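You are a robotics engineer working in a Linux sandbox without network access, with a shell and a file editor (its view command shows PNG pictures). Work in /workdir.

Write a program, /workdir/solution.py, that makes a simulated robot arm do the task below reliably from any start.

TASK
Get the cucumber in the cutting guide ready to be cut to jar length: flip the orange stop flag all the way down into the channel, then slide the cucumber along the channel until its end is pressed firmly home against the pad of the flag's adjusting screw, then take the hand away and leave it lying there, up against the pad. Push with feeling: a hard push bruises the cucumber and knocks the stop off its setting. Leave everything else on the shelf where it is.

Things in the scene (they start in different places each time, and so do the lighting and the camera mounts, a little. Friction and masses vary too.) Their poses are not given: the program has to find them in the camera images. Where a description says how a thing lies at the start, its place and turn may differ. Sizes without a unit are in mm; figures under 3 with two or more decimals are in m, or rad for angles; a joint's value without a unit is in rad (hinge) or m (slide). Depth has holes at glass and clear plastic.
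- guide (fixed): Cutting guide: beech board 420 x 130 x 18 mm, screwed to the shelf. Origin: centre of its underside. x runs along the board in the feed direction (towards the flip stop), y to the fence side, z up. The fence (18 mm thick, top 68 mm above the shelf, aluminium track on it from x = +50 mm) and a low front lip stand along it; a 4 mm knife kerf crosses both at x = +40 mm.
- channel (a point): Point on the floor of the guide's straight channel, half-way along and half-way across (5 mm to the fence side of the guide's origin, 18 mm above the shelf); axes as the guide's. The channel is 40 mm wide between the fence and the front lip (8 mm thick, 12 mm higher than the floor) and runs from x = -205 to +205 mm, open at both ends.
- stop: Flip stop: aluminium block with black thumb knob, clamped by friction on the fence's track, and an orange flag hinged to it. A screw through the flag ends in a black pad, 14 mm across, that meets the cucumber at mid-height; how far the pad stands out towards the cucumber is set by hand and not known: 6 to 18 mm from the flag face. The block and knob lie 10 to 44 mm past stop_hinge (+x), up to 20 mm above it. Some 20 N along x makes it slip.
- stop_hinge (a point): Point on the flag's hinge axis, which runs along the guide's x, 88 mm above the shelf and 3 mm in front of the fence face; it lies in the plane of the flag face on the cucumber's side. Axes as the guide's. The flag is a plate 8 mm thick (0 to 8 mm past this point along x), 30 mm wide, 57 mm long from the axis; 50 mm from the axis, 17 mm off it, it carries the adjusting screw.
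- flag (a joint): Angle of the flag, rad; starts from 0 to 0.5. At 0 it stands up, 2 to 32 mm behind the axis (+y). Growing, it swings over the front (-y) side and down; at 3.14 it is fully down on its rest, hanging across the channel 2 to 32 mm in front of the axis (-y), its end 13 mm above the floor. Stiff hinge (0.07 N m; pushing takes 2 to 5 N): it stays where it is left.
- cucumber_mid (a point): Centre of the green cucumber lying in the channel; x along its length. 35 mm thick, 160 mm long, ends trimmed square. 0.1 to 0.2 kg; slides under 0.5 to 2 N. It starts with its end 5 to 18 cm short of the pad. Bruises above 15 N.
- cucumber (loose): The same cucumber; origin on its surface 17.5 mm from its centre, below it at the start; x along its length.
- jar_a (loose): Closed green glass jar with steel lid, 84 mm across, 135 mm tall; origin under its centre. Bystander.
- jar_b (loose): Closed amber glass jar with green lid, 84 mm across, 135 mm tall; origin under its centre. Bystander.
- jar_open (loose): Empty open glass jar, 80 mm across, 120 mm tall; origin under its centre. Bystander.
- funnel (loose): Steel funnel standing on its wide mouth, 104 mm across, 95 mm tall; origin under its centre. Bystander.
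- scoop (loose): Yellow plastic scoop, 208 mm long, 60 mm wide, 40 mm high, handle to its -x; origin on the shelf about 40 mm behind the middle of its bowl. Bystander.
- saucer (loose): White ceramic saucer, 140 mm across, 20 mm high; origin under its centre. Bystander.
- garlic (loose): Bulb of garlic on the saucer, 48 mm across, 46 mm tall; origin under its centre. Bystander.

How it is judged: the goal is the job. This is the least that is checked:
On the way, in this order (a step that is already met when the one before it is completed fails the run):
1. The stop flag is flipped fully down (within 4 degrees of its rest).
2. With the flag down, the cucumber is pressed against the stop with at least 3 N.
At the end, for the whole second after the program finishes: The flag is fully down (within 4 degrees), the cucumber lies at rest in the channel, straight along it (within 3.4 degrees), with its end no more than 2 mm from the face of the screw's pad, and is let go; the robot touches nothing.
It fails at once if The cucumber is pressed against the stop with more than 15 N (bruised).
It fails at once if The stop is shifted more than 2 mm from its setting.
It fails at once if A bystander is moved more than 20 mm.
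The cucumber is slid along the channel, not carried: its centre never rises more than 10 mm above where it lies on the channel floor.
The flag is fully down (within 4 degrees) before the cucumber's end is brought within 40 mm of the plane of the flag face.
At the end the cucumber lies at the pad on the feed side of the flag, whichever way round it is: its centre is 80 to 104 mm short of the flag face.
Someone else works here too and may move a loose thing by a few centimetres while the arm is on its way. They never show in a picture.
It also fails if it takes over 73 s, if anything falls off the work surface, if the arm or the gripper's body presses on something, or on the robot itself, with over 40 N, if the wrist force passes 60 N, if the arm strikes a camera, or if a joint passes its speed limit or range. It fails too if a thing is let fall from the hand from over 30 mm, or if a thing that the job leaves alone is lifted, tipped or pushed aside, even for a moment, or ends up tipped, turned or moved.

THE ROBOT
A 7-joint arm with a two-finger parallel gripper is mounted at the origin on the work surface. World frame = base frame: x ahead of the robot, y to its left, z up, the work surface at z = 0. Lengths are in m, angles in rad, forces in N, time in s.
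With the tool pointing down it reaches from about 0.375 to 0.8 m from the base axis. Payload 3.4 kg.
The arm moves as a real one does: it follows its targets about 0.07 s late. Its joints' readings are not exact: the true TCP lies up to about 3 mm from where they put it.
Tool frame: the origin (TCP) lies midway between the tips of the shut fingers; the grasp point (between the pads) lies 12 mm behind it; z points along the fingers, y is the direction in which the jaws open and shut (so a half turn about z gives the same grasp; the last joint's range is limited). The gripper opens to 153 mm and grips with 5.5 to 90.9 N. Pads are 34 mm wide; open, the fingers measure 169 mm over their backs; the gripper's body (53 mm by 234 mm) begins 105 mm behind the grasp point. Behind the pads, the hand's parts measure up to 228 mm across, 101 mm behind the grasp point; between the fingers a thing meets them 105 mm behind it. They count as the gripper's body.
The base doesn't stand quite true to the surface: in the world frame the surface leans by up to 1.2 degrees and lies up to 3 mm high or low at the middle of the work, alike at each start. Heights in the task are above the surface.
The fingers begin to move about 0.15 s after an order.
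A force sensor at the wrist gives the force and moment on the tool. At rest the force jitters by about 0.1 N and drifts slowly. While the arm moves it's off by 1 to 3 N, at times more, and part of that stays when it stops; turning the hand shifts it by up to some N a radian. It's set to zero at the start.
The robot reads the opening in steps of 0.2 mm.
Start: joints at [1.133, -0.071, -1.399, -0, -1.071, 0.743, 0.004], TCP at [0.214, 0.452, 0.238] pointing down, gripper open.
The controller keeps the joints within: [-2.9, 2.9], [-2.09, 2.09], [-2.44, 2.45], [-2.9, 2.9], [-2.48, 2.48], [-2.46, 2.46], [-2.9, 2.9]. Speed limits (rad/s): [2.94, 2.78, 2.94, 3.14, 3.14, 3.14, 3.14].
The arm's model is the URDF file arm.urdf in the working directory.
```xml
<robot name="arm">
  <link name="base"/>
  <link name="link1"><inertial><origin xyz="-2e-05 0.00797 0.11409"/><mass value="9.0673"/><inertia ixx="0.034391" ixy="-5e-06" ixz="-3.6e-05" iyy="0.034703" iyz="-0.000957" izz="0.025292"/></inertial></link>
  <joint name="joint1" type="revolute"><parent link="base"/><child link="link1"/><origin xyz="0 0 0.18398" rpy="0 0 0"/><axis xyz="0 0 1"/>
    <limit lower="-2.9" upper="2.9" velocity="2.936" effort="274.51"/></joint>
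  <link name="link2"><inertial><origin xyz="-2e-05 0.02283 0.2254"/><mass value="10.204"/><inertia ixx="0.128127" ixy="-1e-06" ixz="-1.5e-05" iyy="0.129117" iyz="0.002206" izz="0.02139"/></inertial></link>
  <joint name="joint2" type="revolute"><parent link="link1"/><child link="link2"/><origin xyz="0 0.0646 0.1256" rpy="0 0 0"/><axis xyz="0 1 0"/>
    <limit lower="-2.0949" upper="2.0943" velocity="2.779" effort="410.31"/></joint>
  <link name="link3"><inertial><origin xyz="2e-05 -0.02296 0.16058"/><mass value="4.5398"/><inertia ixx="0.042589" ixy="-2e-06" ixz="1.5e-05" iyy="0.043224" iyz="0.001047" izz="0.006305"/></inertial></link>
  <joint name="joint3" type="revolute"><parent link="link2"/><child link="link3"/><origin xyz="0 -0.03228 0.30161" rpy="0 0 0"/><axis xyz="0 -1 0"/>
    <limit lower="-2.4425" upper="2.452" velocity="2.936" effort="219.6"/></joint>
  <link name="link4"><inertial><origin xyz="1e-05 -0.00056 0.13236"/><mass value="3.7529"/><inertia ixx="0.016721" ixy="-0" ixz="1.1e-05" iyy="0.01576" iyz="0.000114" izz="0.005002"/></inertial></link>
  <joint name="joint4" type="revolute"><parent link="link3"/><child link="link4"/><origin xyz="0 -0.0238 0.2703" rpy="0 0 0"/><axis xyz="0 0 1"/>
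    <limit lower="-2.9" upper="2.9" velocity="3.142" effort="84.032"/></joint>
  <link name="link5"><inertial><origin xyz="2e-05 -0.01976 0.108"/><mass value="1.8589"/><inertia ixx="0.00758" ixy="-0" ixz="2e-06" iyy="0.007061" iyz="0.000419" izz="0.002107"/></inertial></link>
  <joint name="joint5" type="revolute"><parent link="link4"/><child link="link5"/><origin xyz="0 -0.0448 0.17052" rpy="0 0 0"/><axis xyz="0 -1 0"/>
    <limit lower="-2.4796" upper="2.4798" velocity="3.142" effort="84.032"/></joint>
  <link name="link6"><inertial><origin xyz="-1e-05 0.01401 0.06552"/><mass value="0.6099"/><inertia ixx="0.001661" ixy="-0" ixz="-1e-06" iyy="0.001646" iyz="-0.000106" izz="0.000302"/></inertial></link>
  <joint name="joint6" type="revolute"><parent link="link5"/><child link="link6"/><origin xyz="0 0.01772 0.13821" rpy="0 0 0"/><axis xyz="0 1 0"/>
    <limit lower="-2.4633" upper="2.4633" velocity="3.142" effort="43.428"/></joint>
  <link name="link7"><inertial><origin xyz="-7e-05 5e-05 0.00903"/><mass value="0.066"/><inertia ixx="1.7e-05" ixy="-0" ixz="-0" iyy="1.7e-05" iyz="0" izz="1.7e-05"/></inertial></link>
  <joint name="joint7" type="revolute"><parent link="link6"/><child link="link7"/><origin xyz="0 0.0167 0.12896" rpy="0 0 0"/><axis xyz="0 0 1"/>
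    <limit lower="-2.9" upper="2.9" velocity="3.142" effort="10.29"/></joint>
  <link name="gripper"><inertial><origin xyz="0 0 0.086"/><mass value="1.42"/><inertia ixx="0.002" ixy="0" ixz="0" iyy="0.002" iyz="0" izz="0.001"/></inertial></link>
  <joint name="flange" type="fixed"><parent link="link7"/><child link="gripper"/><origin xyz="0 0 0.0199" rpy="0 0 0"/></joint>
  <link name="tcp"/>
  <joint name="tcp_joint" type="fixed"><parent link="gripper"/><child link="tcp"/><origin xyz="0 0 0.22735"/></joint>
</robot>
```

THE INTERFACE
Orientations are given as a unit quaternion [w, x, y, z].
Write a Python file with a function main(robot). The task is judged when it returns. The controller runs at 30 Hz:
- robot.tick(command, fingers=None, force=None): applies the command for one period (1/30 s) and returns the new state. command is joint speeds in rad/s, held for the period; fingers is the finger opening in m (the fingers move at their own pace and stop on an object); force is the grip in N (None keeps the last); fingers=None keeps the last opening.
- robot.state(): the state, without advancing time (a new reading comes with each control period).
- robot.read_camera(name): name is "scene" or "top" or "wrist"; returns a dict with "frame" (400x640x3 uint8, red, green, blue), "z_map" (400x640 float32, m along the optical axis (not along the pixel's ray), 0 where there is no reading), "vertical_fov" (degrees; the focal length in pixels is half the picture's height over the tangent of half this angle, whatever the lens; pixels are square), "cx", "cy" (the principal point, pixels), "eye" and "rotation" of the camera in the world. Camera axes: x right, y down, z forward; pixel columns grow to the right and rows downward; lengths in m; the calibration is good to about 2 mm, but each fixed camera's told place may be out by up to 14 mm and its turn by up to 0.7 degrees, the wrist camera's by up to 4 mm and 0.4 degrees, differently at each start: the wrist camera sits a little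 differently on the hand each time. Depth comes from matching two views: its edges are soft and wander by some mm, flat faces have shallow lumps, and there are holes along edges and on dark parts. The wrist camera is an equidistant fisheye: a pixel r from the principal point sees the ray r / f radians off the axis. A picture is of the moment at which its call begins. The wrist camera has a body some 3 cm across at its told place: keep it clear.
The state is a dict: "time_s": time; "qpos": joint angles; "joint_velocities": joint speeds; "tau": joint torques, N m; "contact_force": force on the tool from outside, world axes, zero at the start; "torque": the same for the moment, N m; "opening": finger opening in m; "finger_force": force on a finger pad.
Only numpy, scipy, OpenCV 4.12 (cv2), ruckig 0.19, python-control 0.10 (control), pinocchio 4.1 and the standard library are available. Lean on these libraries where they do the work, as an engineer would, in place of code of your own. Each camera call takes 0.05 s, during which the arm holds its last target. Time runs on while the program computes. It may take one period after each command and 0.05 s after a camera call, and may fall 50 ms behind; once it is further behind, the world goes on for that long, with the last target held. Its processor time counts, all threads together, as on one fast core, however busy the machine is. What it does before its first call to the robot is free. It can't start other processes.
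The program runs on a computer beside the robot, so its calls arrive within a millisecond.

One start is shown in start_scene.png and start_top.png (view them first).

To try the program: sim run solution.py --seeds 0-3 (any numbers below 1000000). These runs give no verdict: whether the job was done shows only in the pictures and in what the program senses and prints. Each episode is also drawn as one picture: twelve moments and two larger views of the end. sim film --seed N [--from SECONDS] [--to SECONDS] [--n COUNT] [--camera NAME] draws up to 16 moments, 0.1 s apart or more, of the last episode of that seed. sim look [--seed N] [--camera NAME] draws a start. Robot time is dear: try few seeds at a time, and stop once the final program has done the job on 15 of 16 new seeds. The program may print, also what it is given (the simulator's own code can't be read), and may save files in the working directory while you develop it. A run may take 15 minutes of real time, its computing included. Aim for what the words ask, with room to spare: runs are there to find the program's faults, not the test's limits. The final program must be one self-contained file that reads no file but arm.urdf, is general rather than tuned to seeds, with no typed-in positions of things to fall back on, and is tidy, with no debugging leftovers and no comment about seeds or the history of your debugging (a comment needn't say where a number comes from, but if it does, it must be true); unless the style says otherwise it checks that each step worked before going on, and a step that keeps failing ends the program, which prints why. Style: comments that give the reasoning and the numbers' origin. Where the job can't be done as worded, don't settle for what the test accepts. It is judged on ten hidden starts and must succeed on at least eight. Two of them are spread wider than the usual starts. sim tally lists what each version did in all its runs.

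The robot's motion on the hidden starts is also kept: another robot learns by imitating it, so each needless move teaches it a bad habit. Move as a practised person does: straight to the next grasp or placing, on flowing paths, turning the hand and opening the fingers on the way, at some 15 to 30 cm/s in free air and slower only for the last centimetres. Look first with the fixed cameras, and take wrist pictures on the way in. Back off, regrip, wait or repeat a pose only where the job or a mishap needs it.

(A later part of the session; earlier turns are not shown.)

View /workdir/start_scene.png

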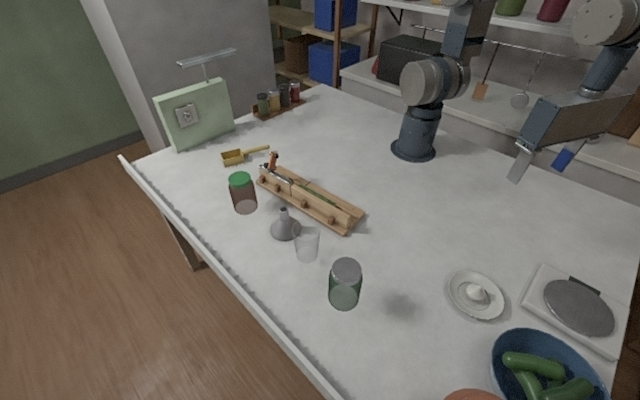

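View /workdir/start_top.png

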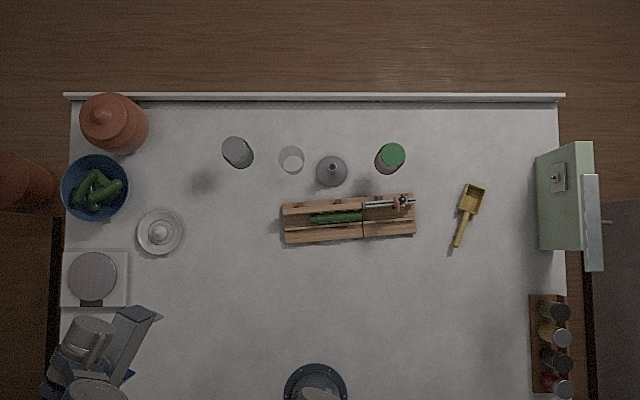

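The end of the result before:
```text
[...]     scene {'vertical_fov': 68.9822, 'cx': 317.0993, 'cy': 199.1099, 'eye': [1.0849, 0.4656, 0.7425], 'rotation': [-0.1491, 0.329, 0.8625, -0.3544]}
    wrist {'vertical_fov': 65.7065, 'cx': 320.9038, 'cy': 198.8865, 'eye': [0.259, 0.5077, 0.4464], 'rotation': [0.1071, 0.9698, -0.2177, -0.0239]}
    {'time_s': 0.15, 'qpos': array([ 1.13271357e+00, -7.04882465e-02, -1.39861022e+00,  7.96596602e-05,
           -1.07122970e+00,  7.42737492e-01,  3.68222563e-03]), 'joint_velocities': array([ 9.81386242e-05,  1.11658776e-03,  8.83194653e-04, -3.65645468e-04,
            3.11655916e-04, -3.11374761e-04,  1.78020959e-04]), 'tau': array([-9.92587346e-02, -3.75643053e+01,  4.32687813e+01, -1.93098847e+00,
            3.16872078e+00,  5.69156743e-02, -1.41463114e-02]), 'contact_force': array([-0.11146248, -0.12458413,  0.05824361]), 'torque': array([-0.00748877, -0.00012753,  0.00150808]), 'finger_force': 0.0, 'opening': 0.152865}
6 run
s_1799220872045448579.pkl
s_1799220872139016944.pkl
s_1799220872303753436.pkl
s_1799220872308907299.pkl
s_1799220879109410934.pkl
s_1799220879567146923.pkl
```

```bash
cd /workdir/d; mv s_1799220872139016944.pkl s0.pkl; mv s_1799220872303753436.pkl s1.pkl; mv s_1799220872308907299.pkl s2.pkl; mv s_1799220872045448579.pkl s3.pkl; mv s_1799220879567146923.pkl s4.pkl; mv s_1799220879109410934.pkl s5.pkl; cd ..
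cat > u.py <<'E'
import numpy as np, cv2, pickle
from scipy.spatial.transform import Rotation as Ro
def R_of(q): return Ro.from_quat(np.roll(q,-1)).as_matrix()
def cloud(c,fish=False):
    h,w=c['z_map'].shape; f=h/2/np.tan(np.radians(c['vertical_fov'])/2)
    u,v=np.meshgrid(np.arange(w)-c['cx'],np.arange(h)-c['cy'])
    if fish:
        r=np.hypot(u,v)+1e-9; k=np.tan(r/f)/r
    else: k=1/f
    z=c['z_map']
    P=np.stack([u*k*z,v*k*z,z],-1)
    return P@R_of(c['rotation']).T+c['eye']
E
python3 -c "
from u import *
rows=[]
for s in range(4):
    d=pickle.load(open(f'd/s{s}.pkl','rb'))
    c=d['top'];P=cloud(c)
    a=c['frame'][150:310,230:440,::-1]
    z=cv2.applyColorMap(np.clip((P[150:310,230:440,2]+0.02)/0.18*255,0,255).astype('u1'),cv2.COLORMAP_TURBO); z[c['z_map'][150:310,230:440]==0]=0
    b=d['scene']['frame'][110:270,200:410,::-1]
    rows.append(np.hstack([a,z,b]))
cv2.imwrite('m.png',cv2.resize(np.vstack(rows),None,fx=2.7,fy=2.7,interpolation=cv2.INTER_CUBIC))
import pinocchio as pin
m=pin.buildModelFromUrdf('arm.urdf');D=m.createData();pin.framesForwardKinematics(m,D,d['state']['qpos']);T=D.oMf[m.getFrameId('tcp')];print(T)
c=d['wrist'];print(T.rotation.T@(c['eye']-T.translation));print(T.rotation.T@R_of(c['rotation']))
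P=(cloud(c,True)-T.translation)@T.rotation
for v,u in [(215,190),(218,412),(250,175),(250,425),(270,70),(265,520),(300,320),(350,320)]: print(v,u,P[v,u],c['z_map'][v,u])
"
```

View /workdir/m.png

```text
  R =
   -0.427525    -0.904003 -0.000310587
   -0.904003     0.427525 -0.000456146
 0.000545142  8.57579e-05           -1
  p = 0.213706 0.451912 0.238289

[-0.06972948 -0.01709423 -0.20817167]
[[-2.46457485e-04  9.76038313e-01  2.17598600e-01]
 [-9.99999894e-01 -1.55859449e-04 -4.33516879e-04]
 [-3.89214286e-04 -2.17598684e-01  9.76038248e-01]]
215 190 [-0.0119318   0.07854995 -0.00314738] 0.21264678
218 412 [-0.01435799 -0.07724303 -0.01767297] 0.19800885
250 175 [ 0.00226571  0.07692649 -0.0368095 ] 0.18288133
250 425 [-0.00407832 -0.07708049 -0.04883602] 0.1698293
270 70 [-0.0261545   0.07387768 -0.13132816] 0.08444462
265 520 [-0.02335712 -0.09329555 -0.1163296 ] 0.099764965
300 320 [-0.02609239 -0.01689198 -0.13632807] 0.07961739
350 320 [-0.0273127  -0.01694096 -0.15855026] 0.057662155
```

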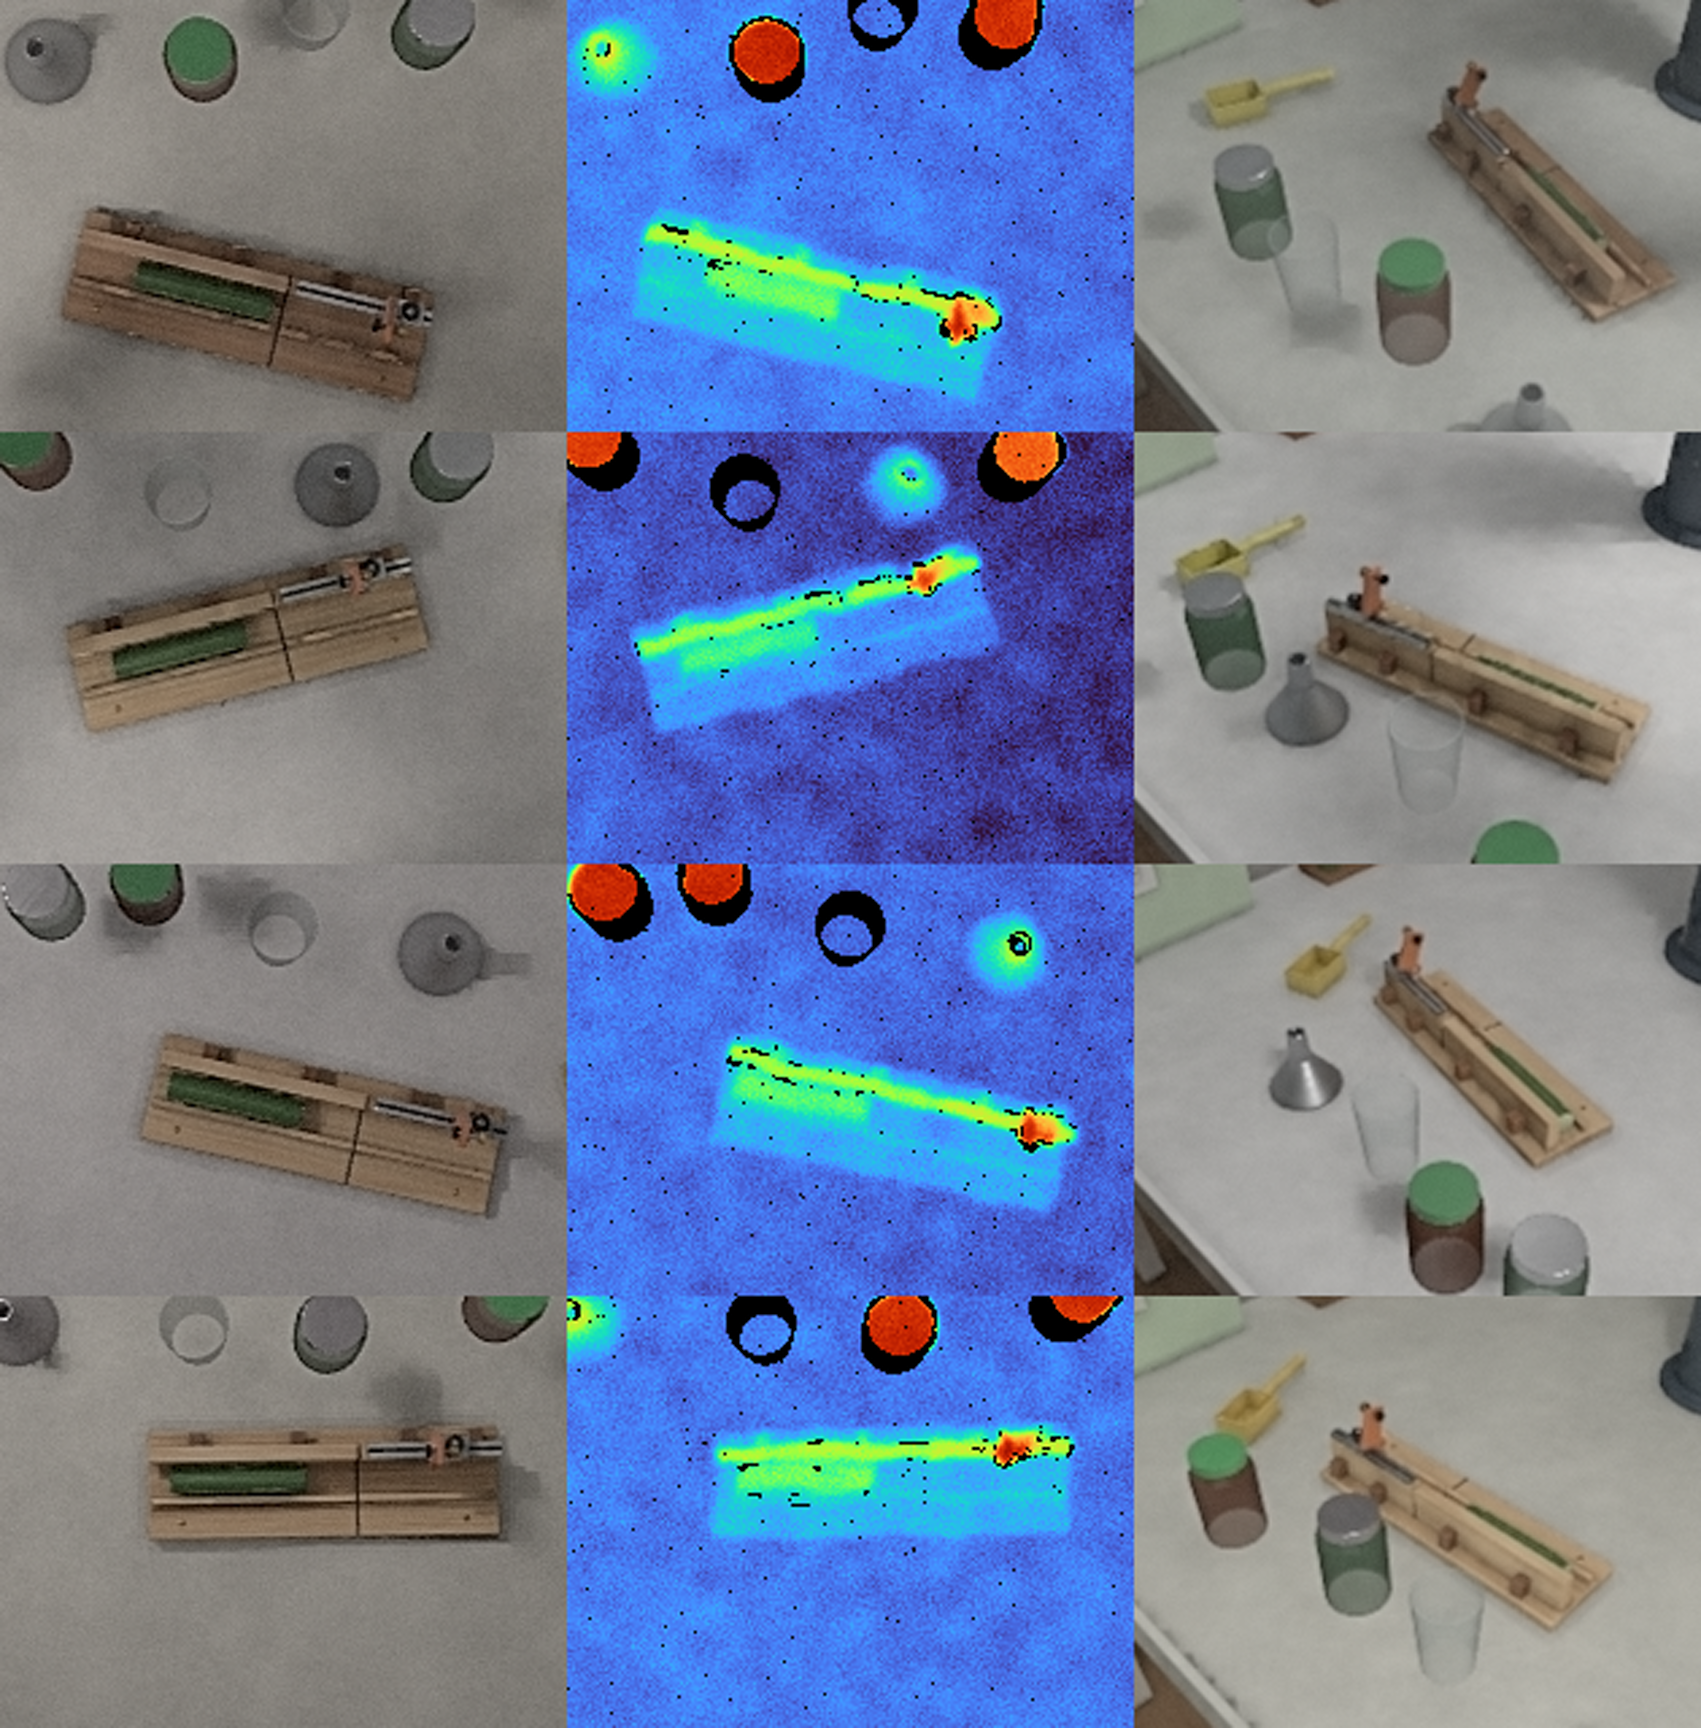

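```bash
cd /workdir; cat > explore.py <<'E'
import numpy as np, pickle, cv2, pinocchio as pin
from scipy.spatial.transform import Rotation as Ro
def R_of(q): return Ro.from_quat(np.roll(q,-1)).as_matrix()
def cloud(c):
    h,w=c['z_map'].shape; f=h/2/np.tan(np.radians(c['vertical_fov'])/2)
    u,v=np.meshgrid(np.arange(w)-c['cx'],np.arange(h)-c['cy'])
    z=c['z_map']
    return np.stack([u/f*z,v/f*z,z],-1)@R_of(c['rotation']).T+c['eye']
def coarse(c):
    P=cloud(c); hsv=cv2.cvtColor(cv2.GaussianBlur(c['frame'],(3,3),0),cv2.COLOR_RGB2HSV)
    m=(hsv[...,0]<25)&(hsv[...,1]>70)&(P[...,2]>-0.02)&(P[...,2]<0.1)&(abs(P[...,1])<0.5)&(P[...,0]<0.85)&(c['z_map']>0)
    n,l,st,_=cv2.connectedComponentsWithStats(cv2.morphologyEx(m.astype('u1'),cv2.MORPH_CLOSE,np.ones((5,5))))
    k=1+np.argmax(st[1:,4]); p=P[(l==k)&m]
    (x,y),(a,b),an=cv2.minAreaRect(p[:,:2].astype('f4')); an=np.radians(an+(90 if a<b else 0))
    ex=np.array([np.cos(an),np.sin(an),0]); ex*=-np.sign(ex[1]); ez=np.array([0,0,1.]); R=np.c_[ex,np.cross(ez,ex),ez]
    o=np.array([x,y,0]); G=(P-o)@R
    f=(abs(G[...,0])<.22)&(abs(G[...,1])<.07)&(G[...,2]>.115)&(G[...,2]<.17)
    print(o,a,b,np.median(G[f],0))
    return o,R,np.median(G[f],0)[0]
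m=pin.buildModelFromUrdf('arm.urdf');D=m.createData();F=m.getFrameId('tcp')
def fk(q): pin.framesForwardKinematics(m,D,q); return D.oMf[F].translation.copy(),D.oMf[F].rotation.copy()
def main(robot):
    top=robot.read_camera('top'); o,R,xs=coarse(top)
    q=robot.state()['qpos'].copy(); q0=q.copy(); out={'top':top,'o':o,'R':R,'xs':xs,'w':[],'log':[]}
    def go(p1,R1,T,shots=()):
        nonlocal q
        p0,R0=fk(q); w=pin.log3(R1@R0.T); n=int(T*30)
        if w[2]>2: w*=1-2*np.pi/np.linalg.norm(w)
        for i in range(1,n+1):
            s=i/n; s=s**3*(10-15*s+6*s*s); p=p0+s*(p1-p0); Rr=pin.exp3(w*s)@R0; qn=q.copy()
            for _ in range(3):
                pc,Rc=fk(qn); J=pin.computeFrameJacobian(m,D,qn,F,pin.LOCAL_WORLD_ALIGNED)
                qn+=J.T@np.linalg.solve(J@J.T+1e-5*np.eye(6),np.r_[p-pc,pin.log3(Rr@Rc.T)])
            st=robot.tick((qn-q)*30,fingers=0.0); q=qn; out['log'].append((q.copy(),st))
            if i in shots: out['w'].append((robot.read_camera('wrist'),st))
    Rt=R@np.diag([-1,1,-1.])
    go(o+R@[xs-.12,.03,.2],Rt,3,(60,70,80,90))
    go(o+R@[xs-.04,.06,.18],Rt,1,(15,30))
    go(o+R@[xs,-.05,.17],Rt,1,(30,))
    go(o+R@[-.12,0,.12],Rt,1.5,(22,45))
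    for i in range(6): out['log'].append((q.copy(),robot.tick(np.zeros(7))))
    out['w'].append((robot.read_camera('wrist'),robot.state()))
    out['scene']=robot.read_camera('scene')
    print(q)
    name=f"d/e_{o[0]:.3f}.pkl"; print(name); pickle.dump(out,open(name,'wb'))
E
sim run explore.py --seeds 0-2
```

```text
seed 0: ran (8.7 s, 0.1 s of it while the program computed)
  peaks (forces smoothed over 0.04 s; joint_speed as a share of its limit): {'wrist_N': 3.7, 'joint_speed': 0.31}
  printed:
    [ 0.42777389 -0.00991164  0.        ] 0.41880834102630615 0.13160035014152527 [0.15245964 0.02277468 0.13036612]
    [ 2.31834261e-01 -1.37355161e-01 -1.69312366e+00 -8.47092546e-20
     -1.04892423e+00  5.36899924e-01  2.05736461e+00]
    d/e_0.428.pkl
seed 1: ran (8.6 s)
  peaks (forces smoothed over 0.04 s; joint_speed as a share of its limit): {'wrist_N': 3.4, 'joint_speed': 0.27}
  printed:
    [0.53207928 0.01800676 0.        ] 0.12425902485847473 0.4116455316543579 [0.13415136 0.02423421 0.12392782]
    [ 2.64624496e-01  1.75370809e-02 -1.55276970e+00 -1.67736238e-17
     -9.85265597e-01  5.86020272e-01  1.60645730e+00]
    d/e_0.532.pkl
seed 2: ran (8.6 s)
  peaks (forces smoothed over 0.04 s; joint_speed as a share of its limit): {'wrist_N': 3.7, 'joint_speed': 0.36}
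  printed:
    [ 0.4873122  -0.10287224  0.        ] 0.4162481725215912 0.12441130727529526 [0.14572091 0.02142929 0.1298593 ]
    [ 3.22517823e-02 -1.40883228e-02 -1.58264094e+00  1.81081147e-17
     -9.97433256e-01  5.75606779e-01  1.80683266e+00]
    d/e_0.487.pkl
seed 0 drawn, picture: /workdir/pics/film_9_0.png
seed 1 drawn, picture: /workdir/pics/film_9_1.png
seed 2 drawn, picture: /workdir/pics/film_9_2.png
3 run
```

```bash
cd /workdir; mv d/e_0.428.pkl d/e0.pkl; mv d/e_0.532.pkl d/e1.pkl; mv d/e_0.487.pkl d/e2.pkl; python3 -c "
from u import *
d=pickle.load(open('d/e0.pkl','rb'))
ims=[c['frame'][...,::-1] for c,s in d['w']][:9]
cv2.imwrite('m.png',np.vstack([np.hstack(ims[i:i+3]) for i in (0,3,6)]))
"
```

View /workdir/m.png

View /workdir/pics/film_9_0.png

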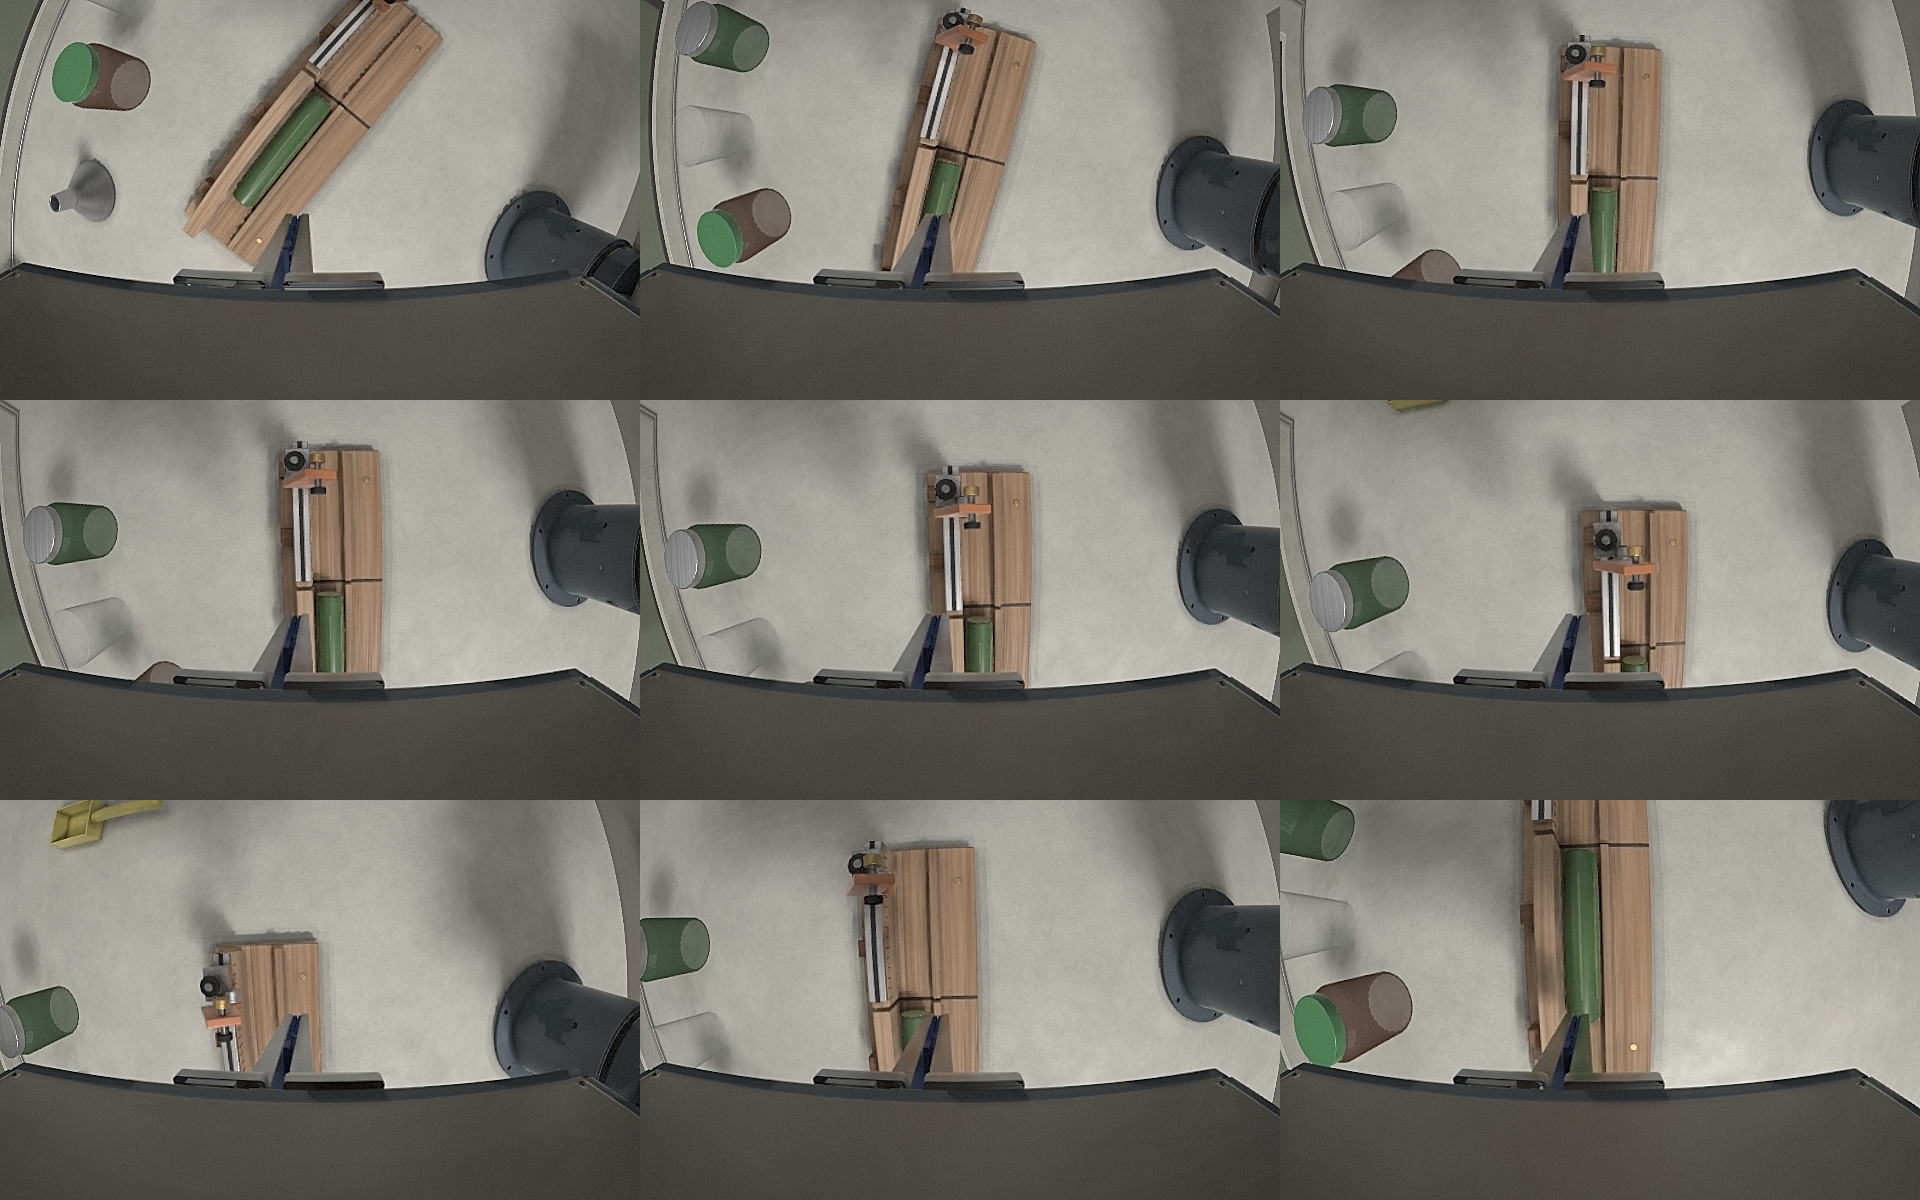

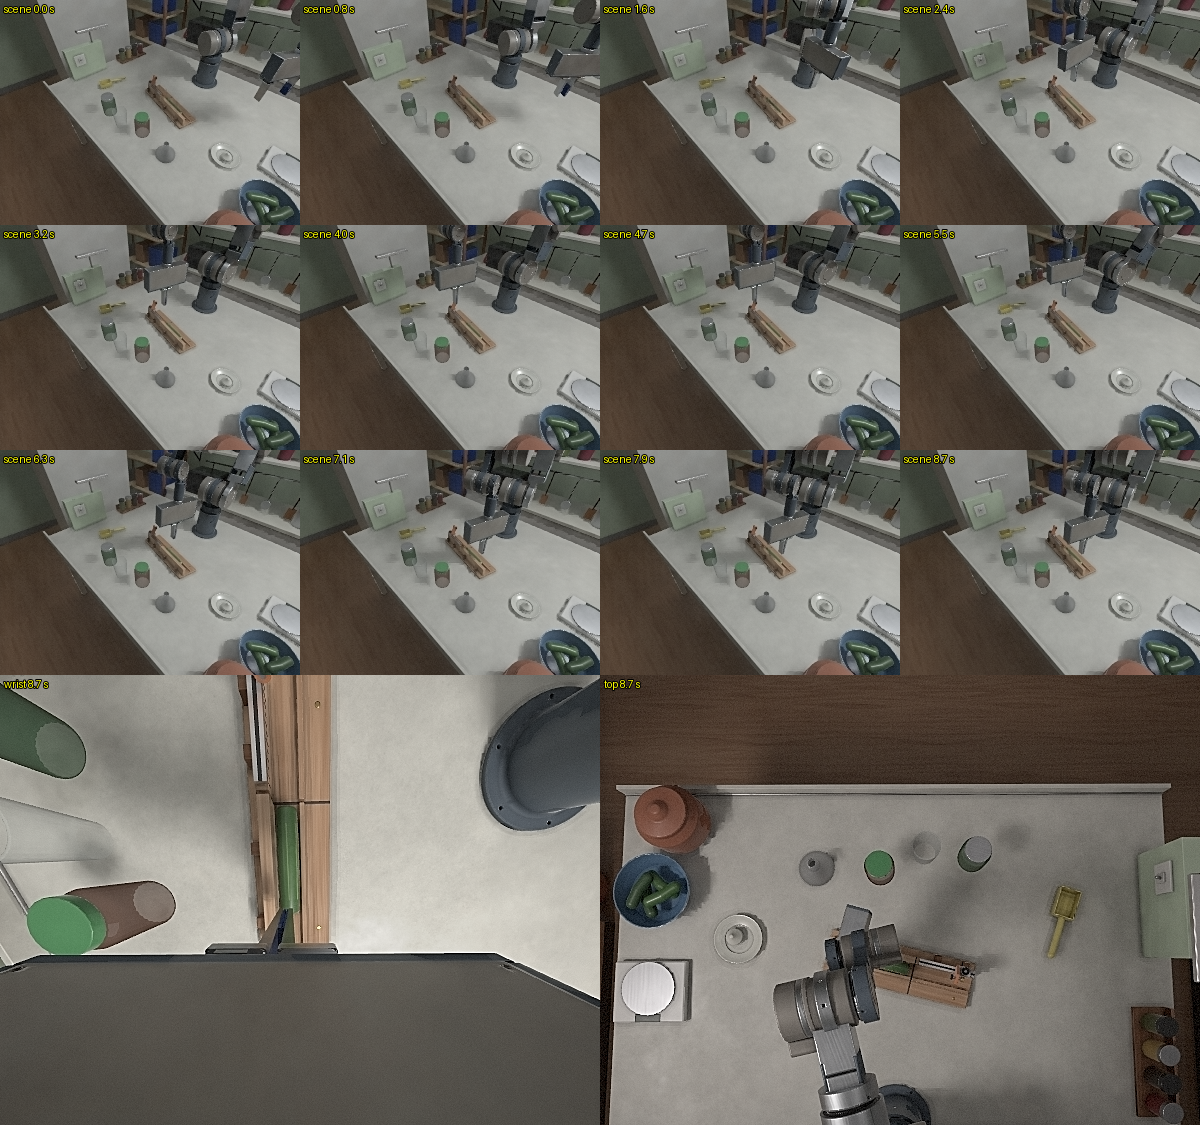

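```bash
cd /workdir; python3 -c "
from u import *
rows=[]
for s,k in ((0,3),(1,3),(2,5),(1,8)):
    d=pickle.load(open(f'd/e{s}.pkl','rb'))
    c=d['w'][k][0];G=(cloud(c,True)-d['o'])@d['R']
    sl=np.s_[20:300,220:420]
    z=cv2.applyColorMap(np.clip((G[sl][...,2]+0.01)/0.17*255,0,255).astype('u1'),cv2.COLORMAP_TURBO); z[c['z_map'][sl]==0]=0
    rows.append(np.vstack([c['frame'][sl][...,::-1],z]))
cv2.imwrite('m.png',cv2.resize(np.hstack(rows),None,fx=2.5,fy=2.5,interpolation=cv2.INTER_CUBIC))
import matplotlib
" ; python3 -c "
from u import *
import explore as E
d=pickle.load(open('d/e0.pkl','rb'))
for c,st in d['w']:
    p,R=E.fk(st['qpos']); print(np.round(R.T@(c['eye']-p)*1000,2), np.round(Ro.from_matrix(R.T@R_of(c['rotation'])).as_rotvec(),4))
for q,st in d['log'][::4]:
    print(round(st['time_s'],2),np.round((E.fk(q)[0]-E.fk(st['qpos'])[0])*1000,1),np.round(st['contact_force'],2),st['opening'])
"
```

View /workdir/m.png

```text
[ -69.75  -17.08 -208.16] [-0.1719  0.1725 -1.5641]
[ -69.74  -17.07 -208.17] [-0.1719  0.1725 -1.5642]
[ -69.75  -17.09 -208.19] [-0.1719  0.1725 -1.5641]
[ -69.74  -17.09 -208.16] [-0.1719  0.1726 -1.5642]
[ -69.75  -17.08 -208.17] [-0.1719  0.1725 -1.5641]
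[ -69.74  -17.1  -208.16] [-0.1719  0.1726 -1.5642]
[ -69.74  -17.09 -208.15] [-0.1718  0.1726 -1.5642]
[ -69.74  -17.08 -208.17] [-0.1719  0.1725 -1.5642]
[ -69.74  -17.07 -208.16] [-0.172   0.1725 -1.5641]
[ -69.77  -17.08 -208.16] [-0.1719  0.1724 -1.5642]
0.08 [ 0. -0. -0.] [-0.09 -0.17  0.02] 0.152865
0.22 [ 0.3 -0.8 -0.1] [-0.25  0.32 -0.18] 0.152005
0.35 [ 1.1 -2.9 -0.6] [-0.15  1.49  0.64] 0.128785
0.48 [ 2.1 -4.7 -0.6] [0.17 0.27 0.27] 0.099545
0.62 [ 3.2 -6.8 -0.6] [-0.91  0.95 -0.52] 0.07009
0.75 [ 4.5 -9.5 -0.8] [-1.99 -0.78  1.  ] 0.04042
0.88 [  5.8 -12.1  -1. ] [-0.67 -0.55 -0.78] 0.01075
1.02 [  7.  -14.4  -1.2] [ 2.53  0.48 -0.29] 0.000645
1.15 [  8.1 -16.4  -1.3] [ 2.15 -0.09 -0.03] 0.00043
1.28 [  8.9 -17.9  -1.5] [-0.35 -0.59  0.47] 0.00043
1.42 [  9.4 -18.9  -1.6] [ 0.89 -1.52 -1.96] 0.00043
1.55 [  9.6 -19.2  -1.7] [ 1.52 -0.74  0.65] 0.00043
1.68 [  9.4 -18.9  -1.8] [ 1.44 -3.12 -0.64] 0.00043
1.82 [  9.6 -17.6  -1.8] [ 0.94 -2.99 -1.49] 0.00043
1.95 [  9.2 -16.1  -1.5] [ 3.81 -4.45 -1.  ] 0.00043
2.13 [ 3.9 -4.8 -0.3] [ 1.17 -6.38  0.42] 0.00043
2.27 [  7.2 -13.2  -1.1] [ 0.44 -3.03  1.2 ] 0.00043
2.4 [ 5.6 -9.6 -0.9] [ 0.59 -5.58 -1.16] 0.00043
2.58 [ 4.4 -6.1 -0.4] [-1.02 -3.91  0.27] 0.00043
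2.72 [ 3.3 -5.  -0.5] [ 0.54 -3.56 -1.34] 0.00043
2.9 [ 0.9 -0.3 -0.1] [ 0.28 -5.77  0.1 ] 0.00043
3.03 [ 1.  -1.4 -0.2] [-0.14 -5.31  0.58] 0.00043
3.17 [ 0.1 -0.2 -0.2] [-0.68 -5.03 -0.46] 0.00043
3.35 [ 0.  -0.9 -0.4] [-0.54 -4.82  0.14] 0.00043
3.48 [ 0.4 -4.9 -1.4] [-0.61 -3.37 -0.05] 0.00043
3.62 [ 1.  -8.6 -2.3] [-1.02 -4.28 -0.91] 0.00043
3.75 [ 1.2 -9.7 -2.4] [-0.48 -4.56 -0.22] 0.00043
3.93 [ 1.3 -8.8 -2. ] [-1.25 -3.42 -0.84] 0.00043
4.07 [ 0.6 -5.4 -1.5] [-0.31 -6.02  1.35] 0.00043
4.2 [ 0.4 -0.9 -0.1] [ 0.04 -6.1   0.32] 0.00043
4.38 [-0.   0.3  0.1] [-0.76 -4.75 -0.26] 0.00043
4.52 [-4.3 -0.3 -0.9] [ 0.51 -4.69 -0.15] 0.00043
4.65 [-10.3  -1.4  -1.4] [ 1.44 -4.75 -0.25] 0.00043
4.78 [-13.5  -1.9  -1.1] [-0.23 -5.64 -0.34] 0.00043
4.92 [-13.5  -2.   -1. ] [ 0.15 -4.96  0.5 ] 0.00043
5.05 [-9.9 -1.7 -0.7] [-1.14 -5.47 -0.55] 0.00043
5.18 [-4.2 -1.1 -0.4] [-1.52 -6.56 -0.85] 0.00043
5.32 [-0.1 -0.2 -0.4] [-1.05 -5.02 -0.65] 0.00043
5.5 [-0.3  0.9 -0.4] [-0.7  -5.24 -0.17] 0.00043
5.63 [ 1.5  4.9 -1.2] [-1.48 -5.38  0.12] 0.00043
5.77 [ 4.3 10.3 -2.6] [-0.08 -6.81  0.54] 0.00043
5.9 [ 6.7 15.2 -3.5] [-0.79 -7.84  1.5 ] 0.00043
6.03 [ 8.7 18.4 -3.9] [-0.4  -5.69  0.76] 0.00043
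6.22 [ 5.4  7.6 -1.1] [-0.01 -4.59  0.13] 0.00043
6.35 [ 9.1 19.5 -3.7] [-1.56 -6.47  1.51] 0.00043
6.48 [ 7.3 14.5 -2.7] [-1.78 -5.04 -0.42] 0.00043
6.62 [ 5.2  8.6 -1.1] [-0.36 -3.67 -0.34] 0.00043
6.75 [2.6 3.3 0. ] [ 0.02 -4.27 -0.01] 0.00043
6.88 [0.6 0.3 0.3] [ 0.07 -4.18  0.63] 0.00043
7.07 [-0.1  0.4 -0.4] [-0.7  -4.98  0.19] 0.00043
7.2 [-0.3  0.7 -0.7] [-0.58 -4.75  0.08] 0.00043
```

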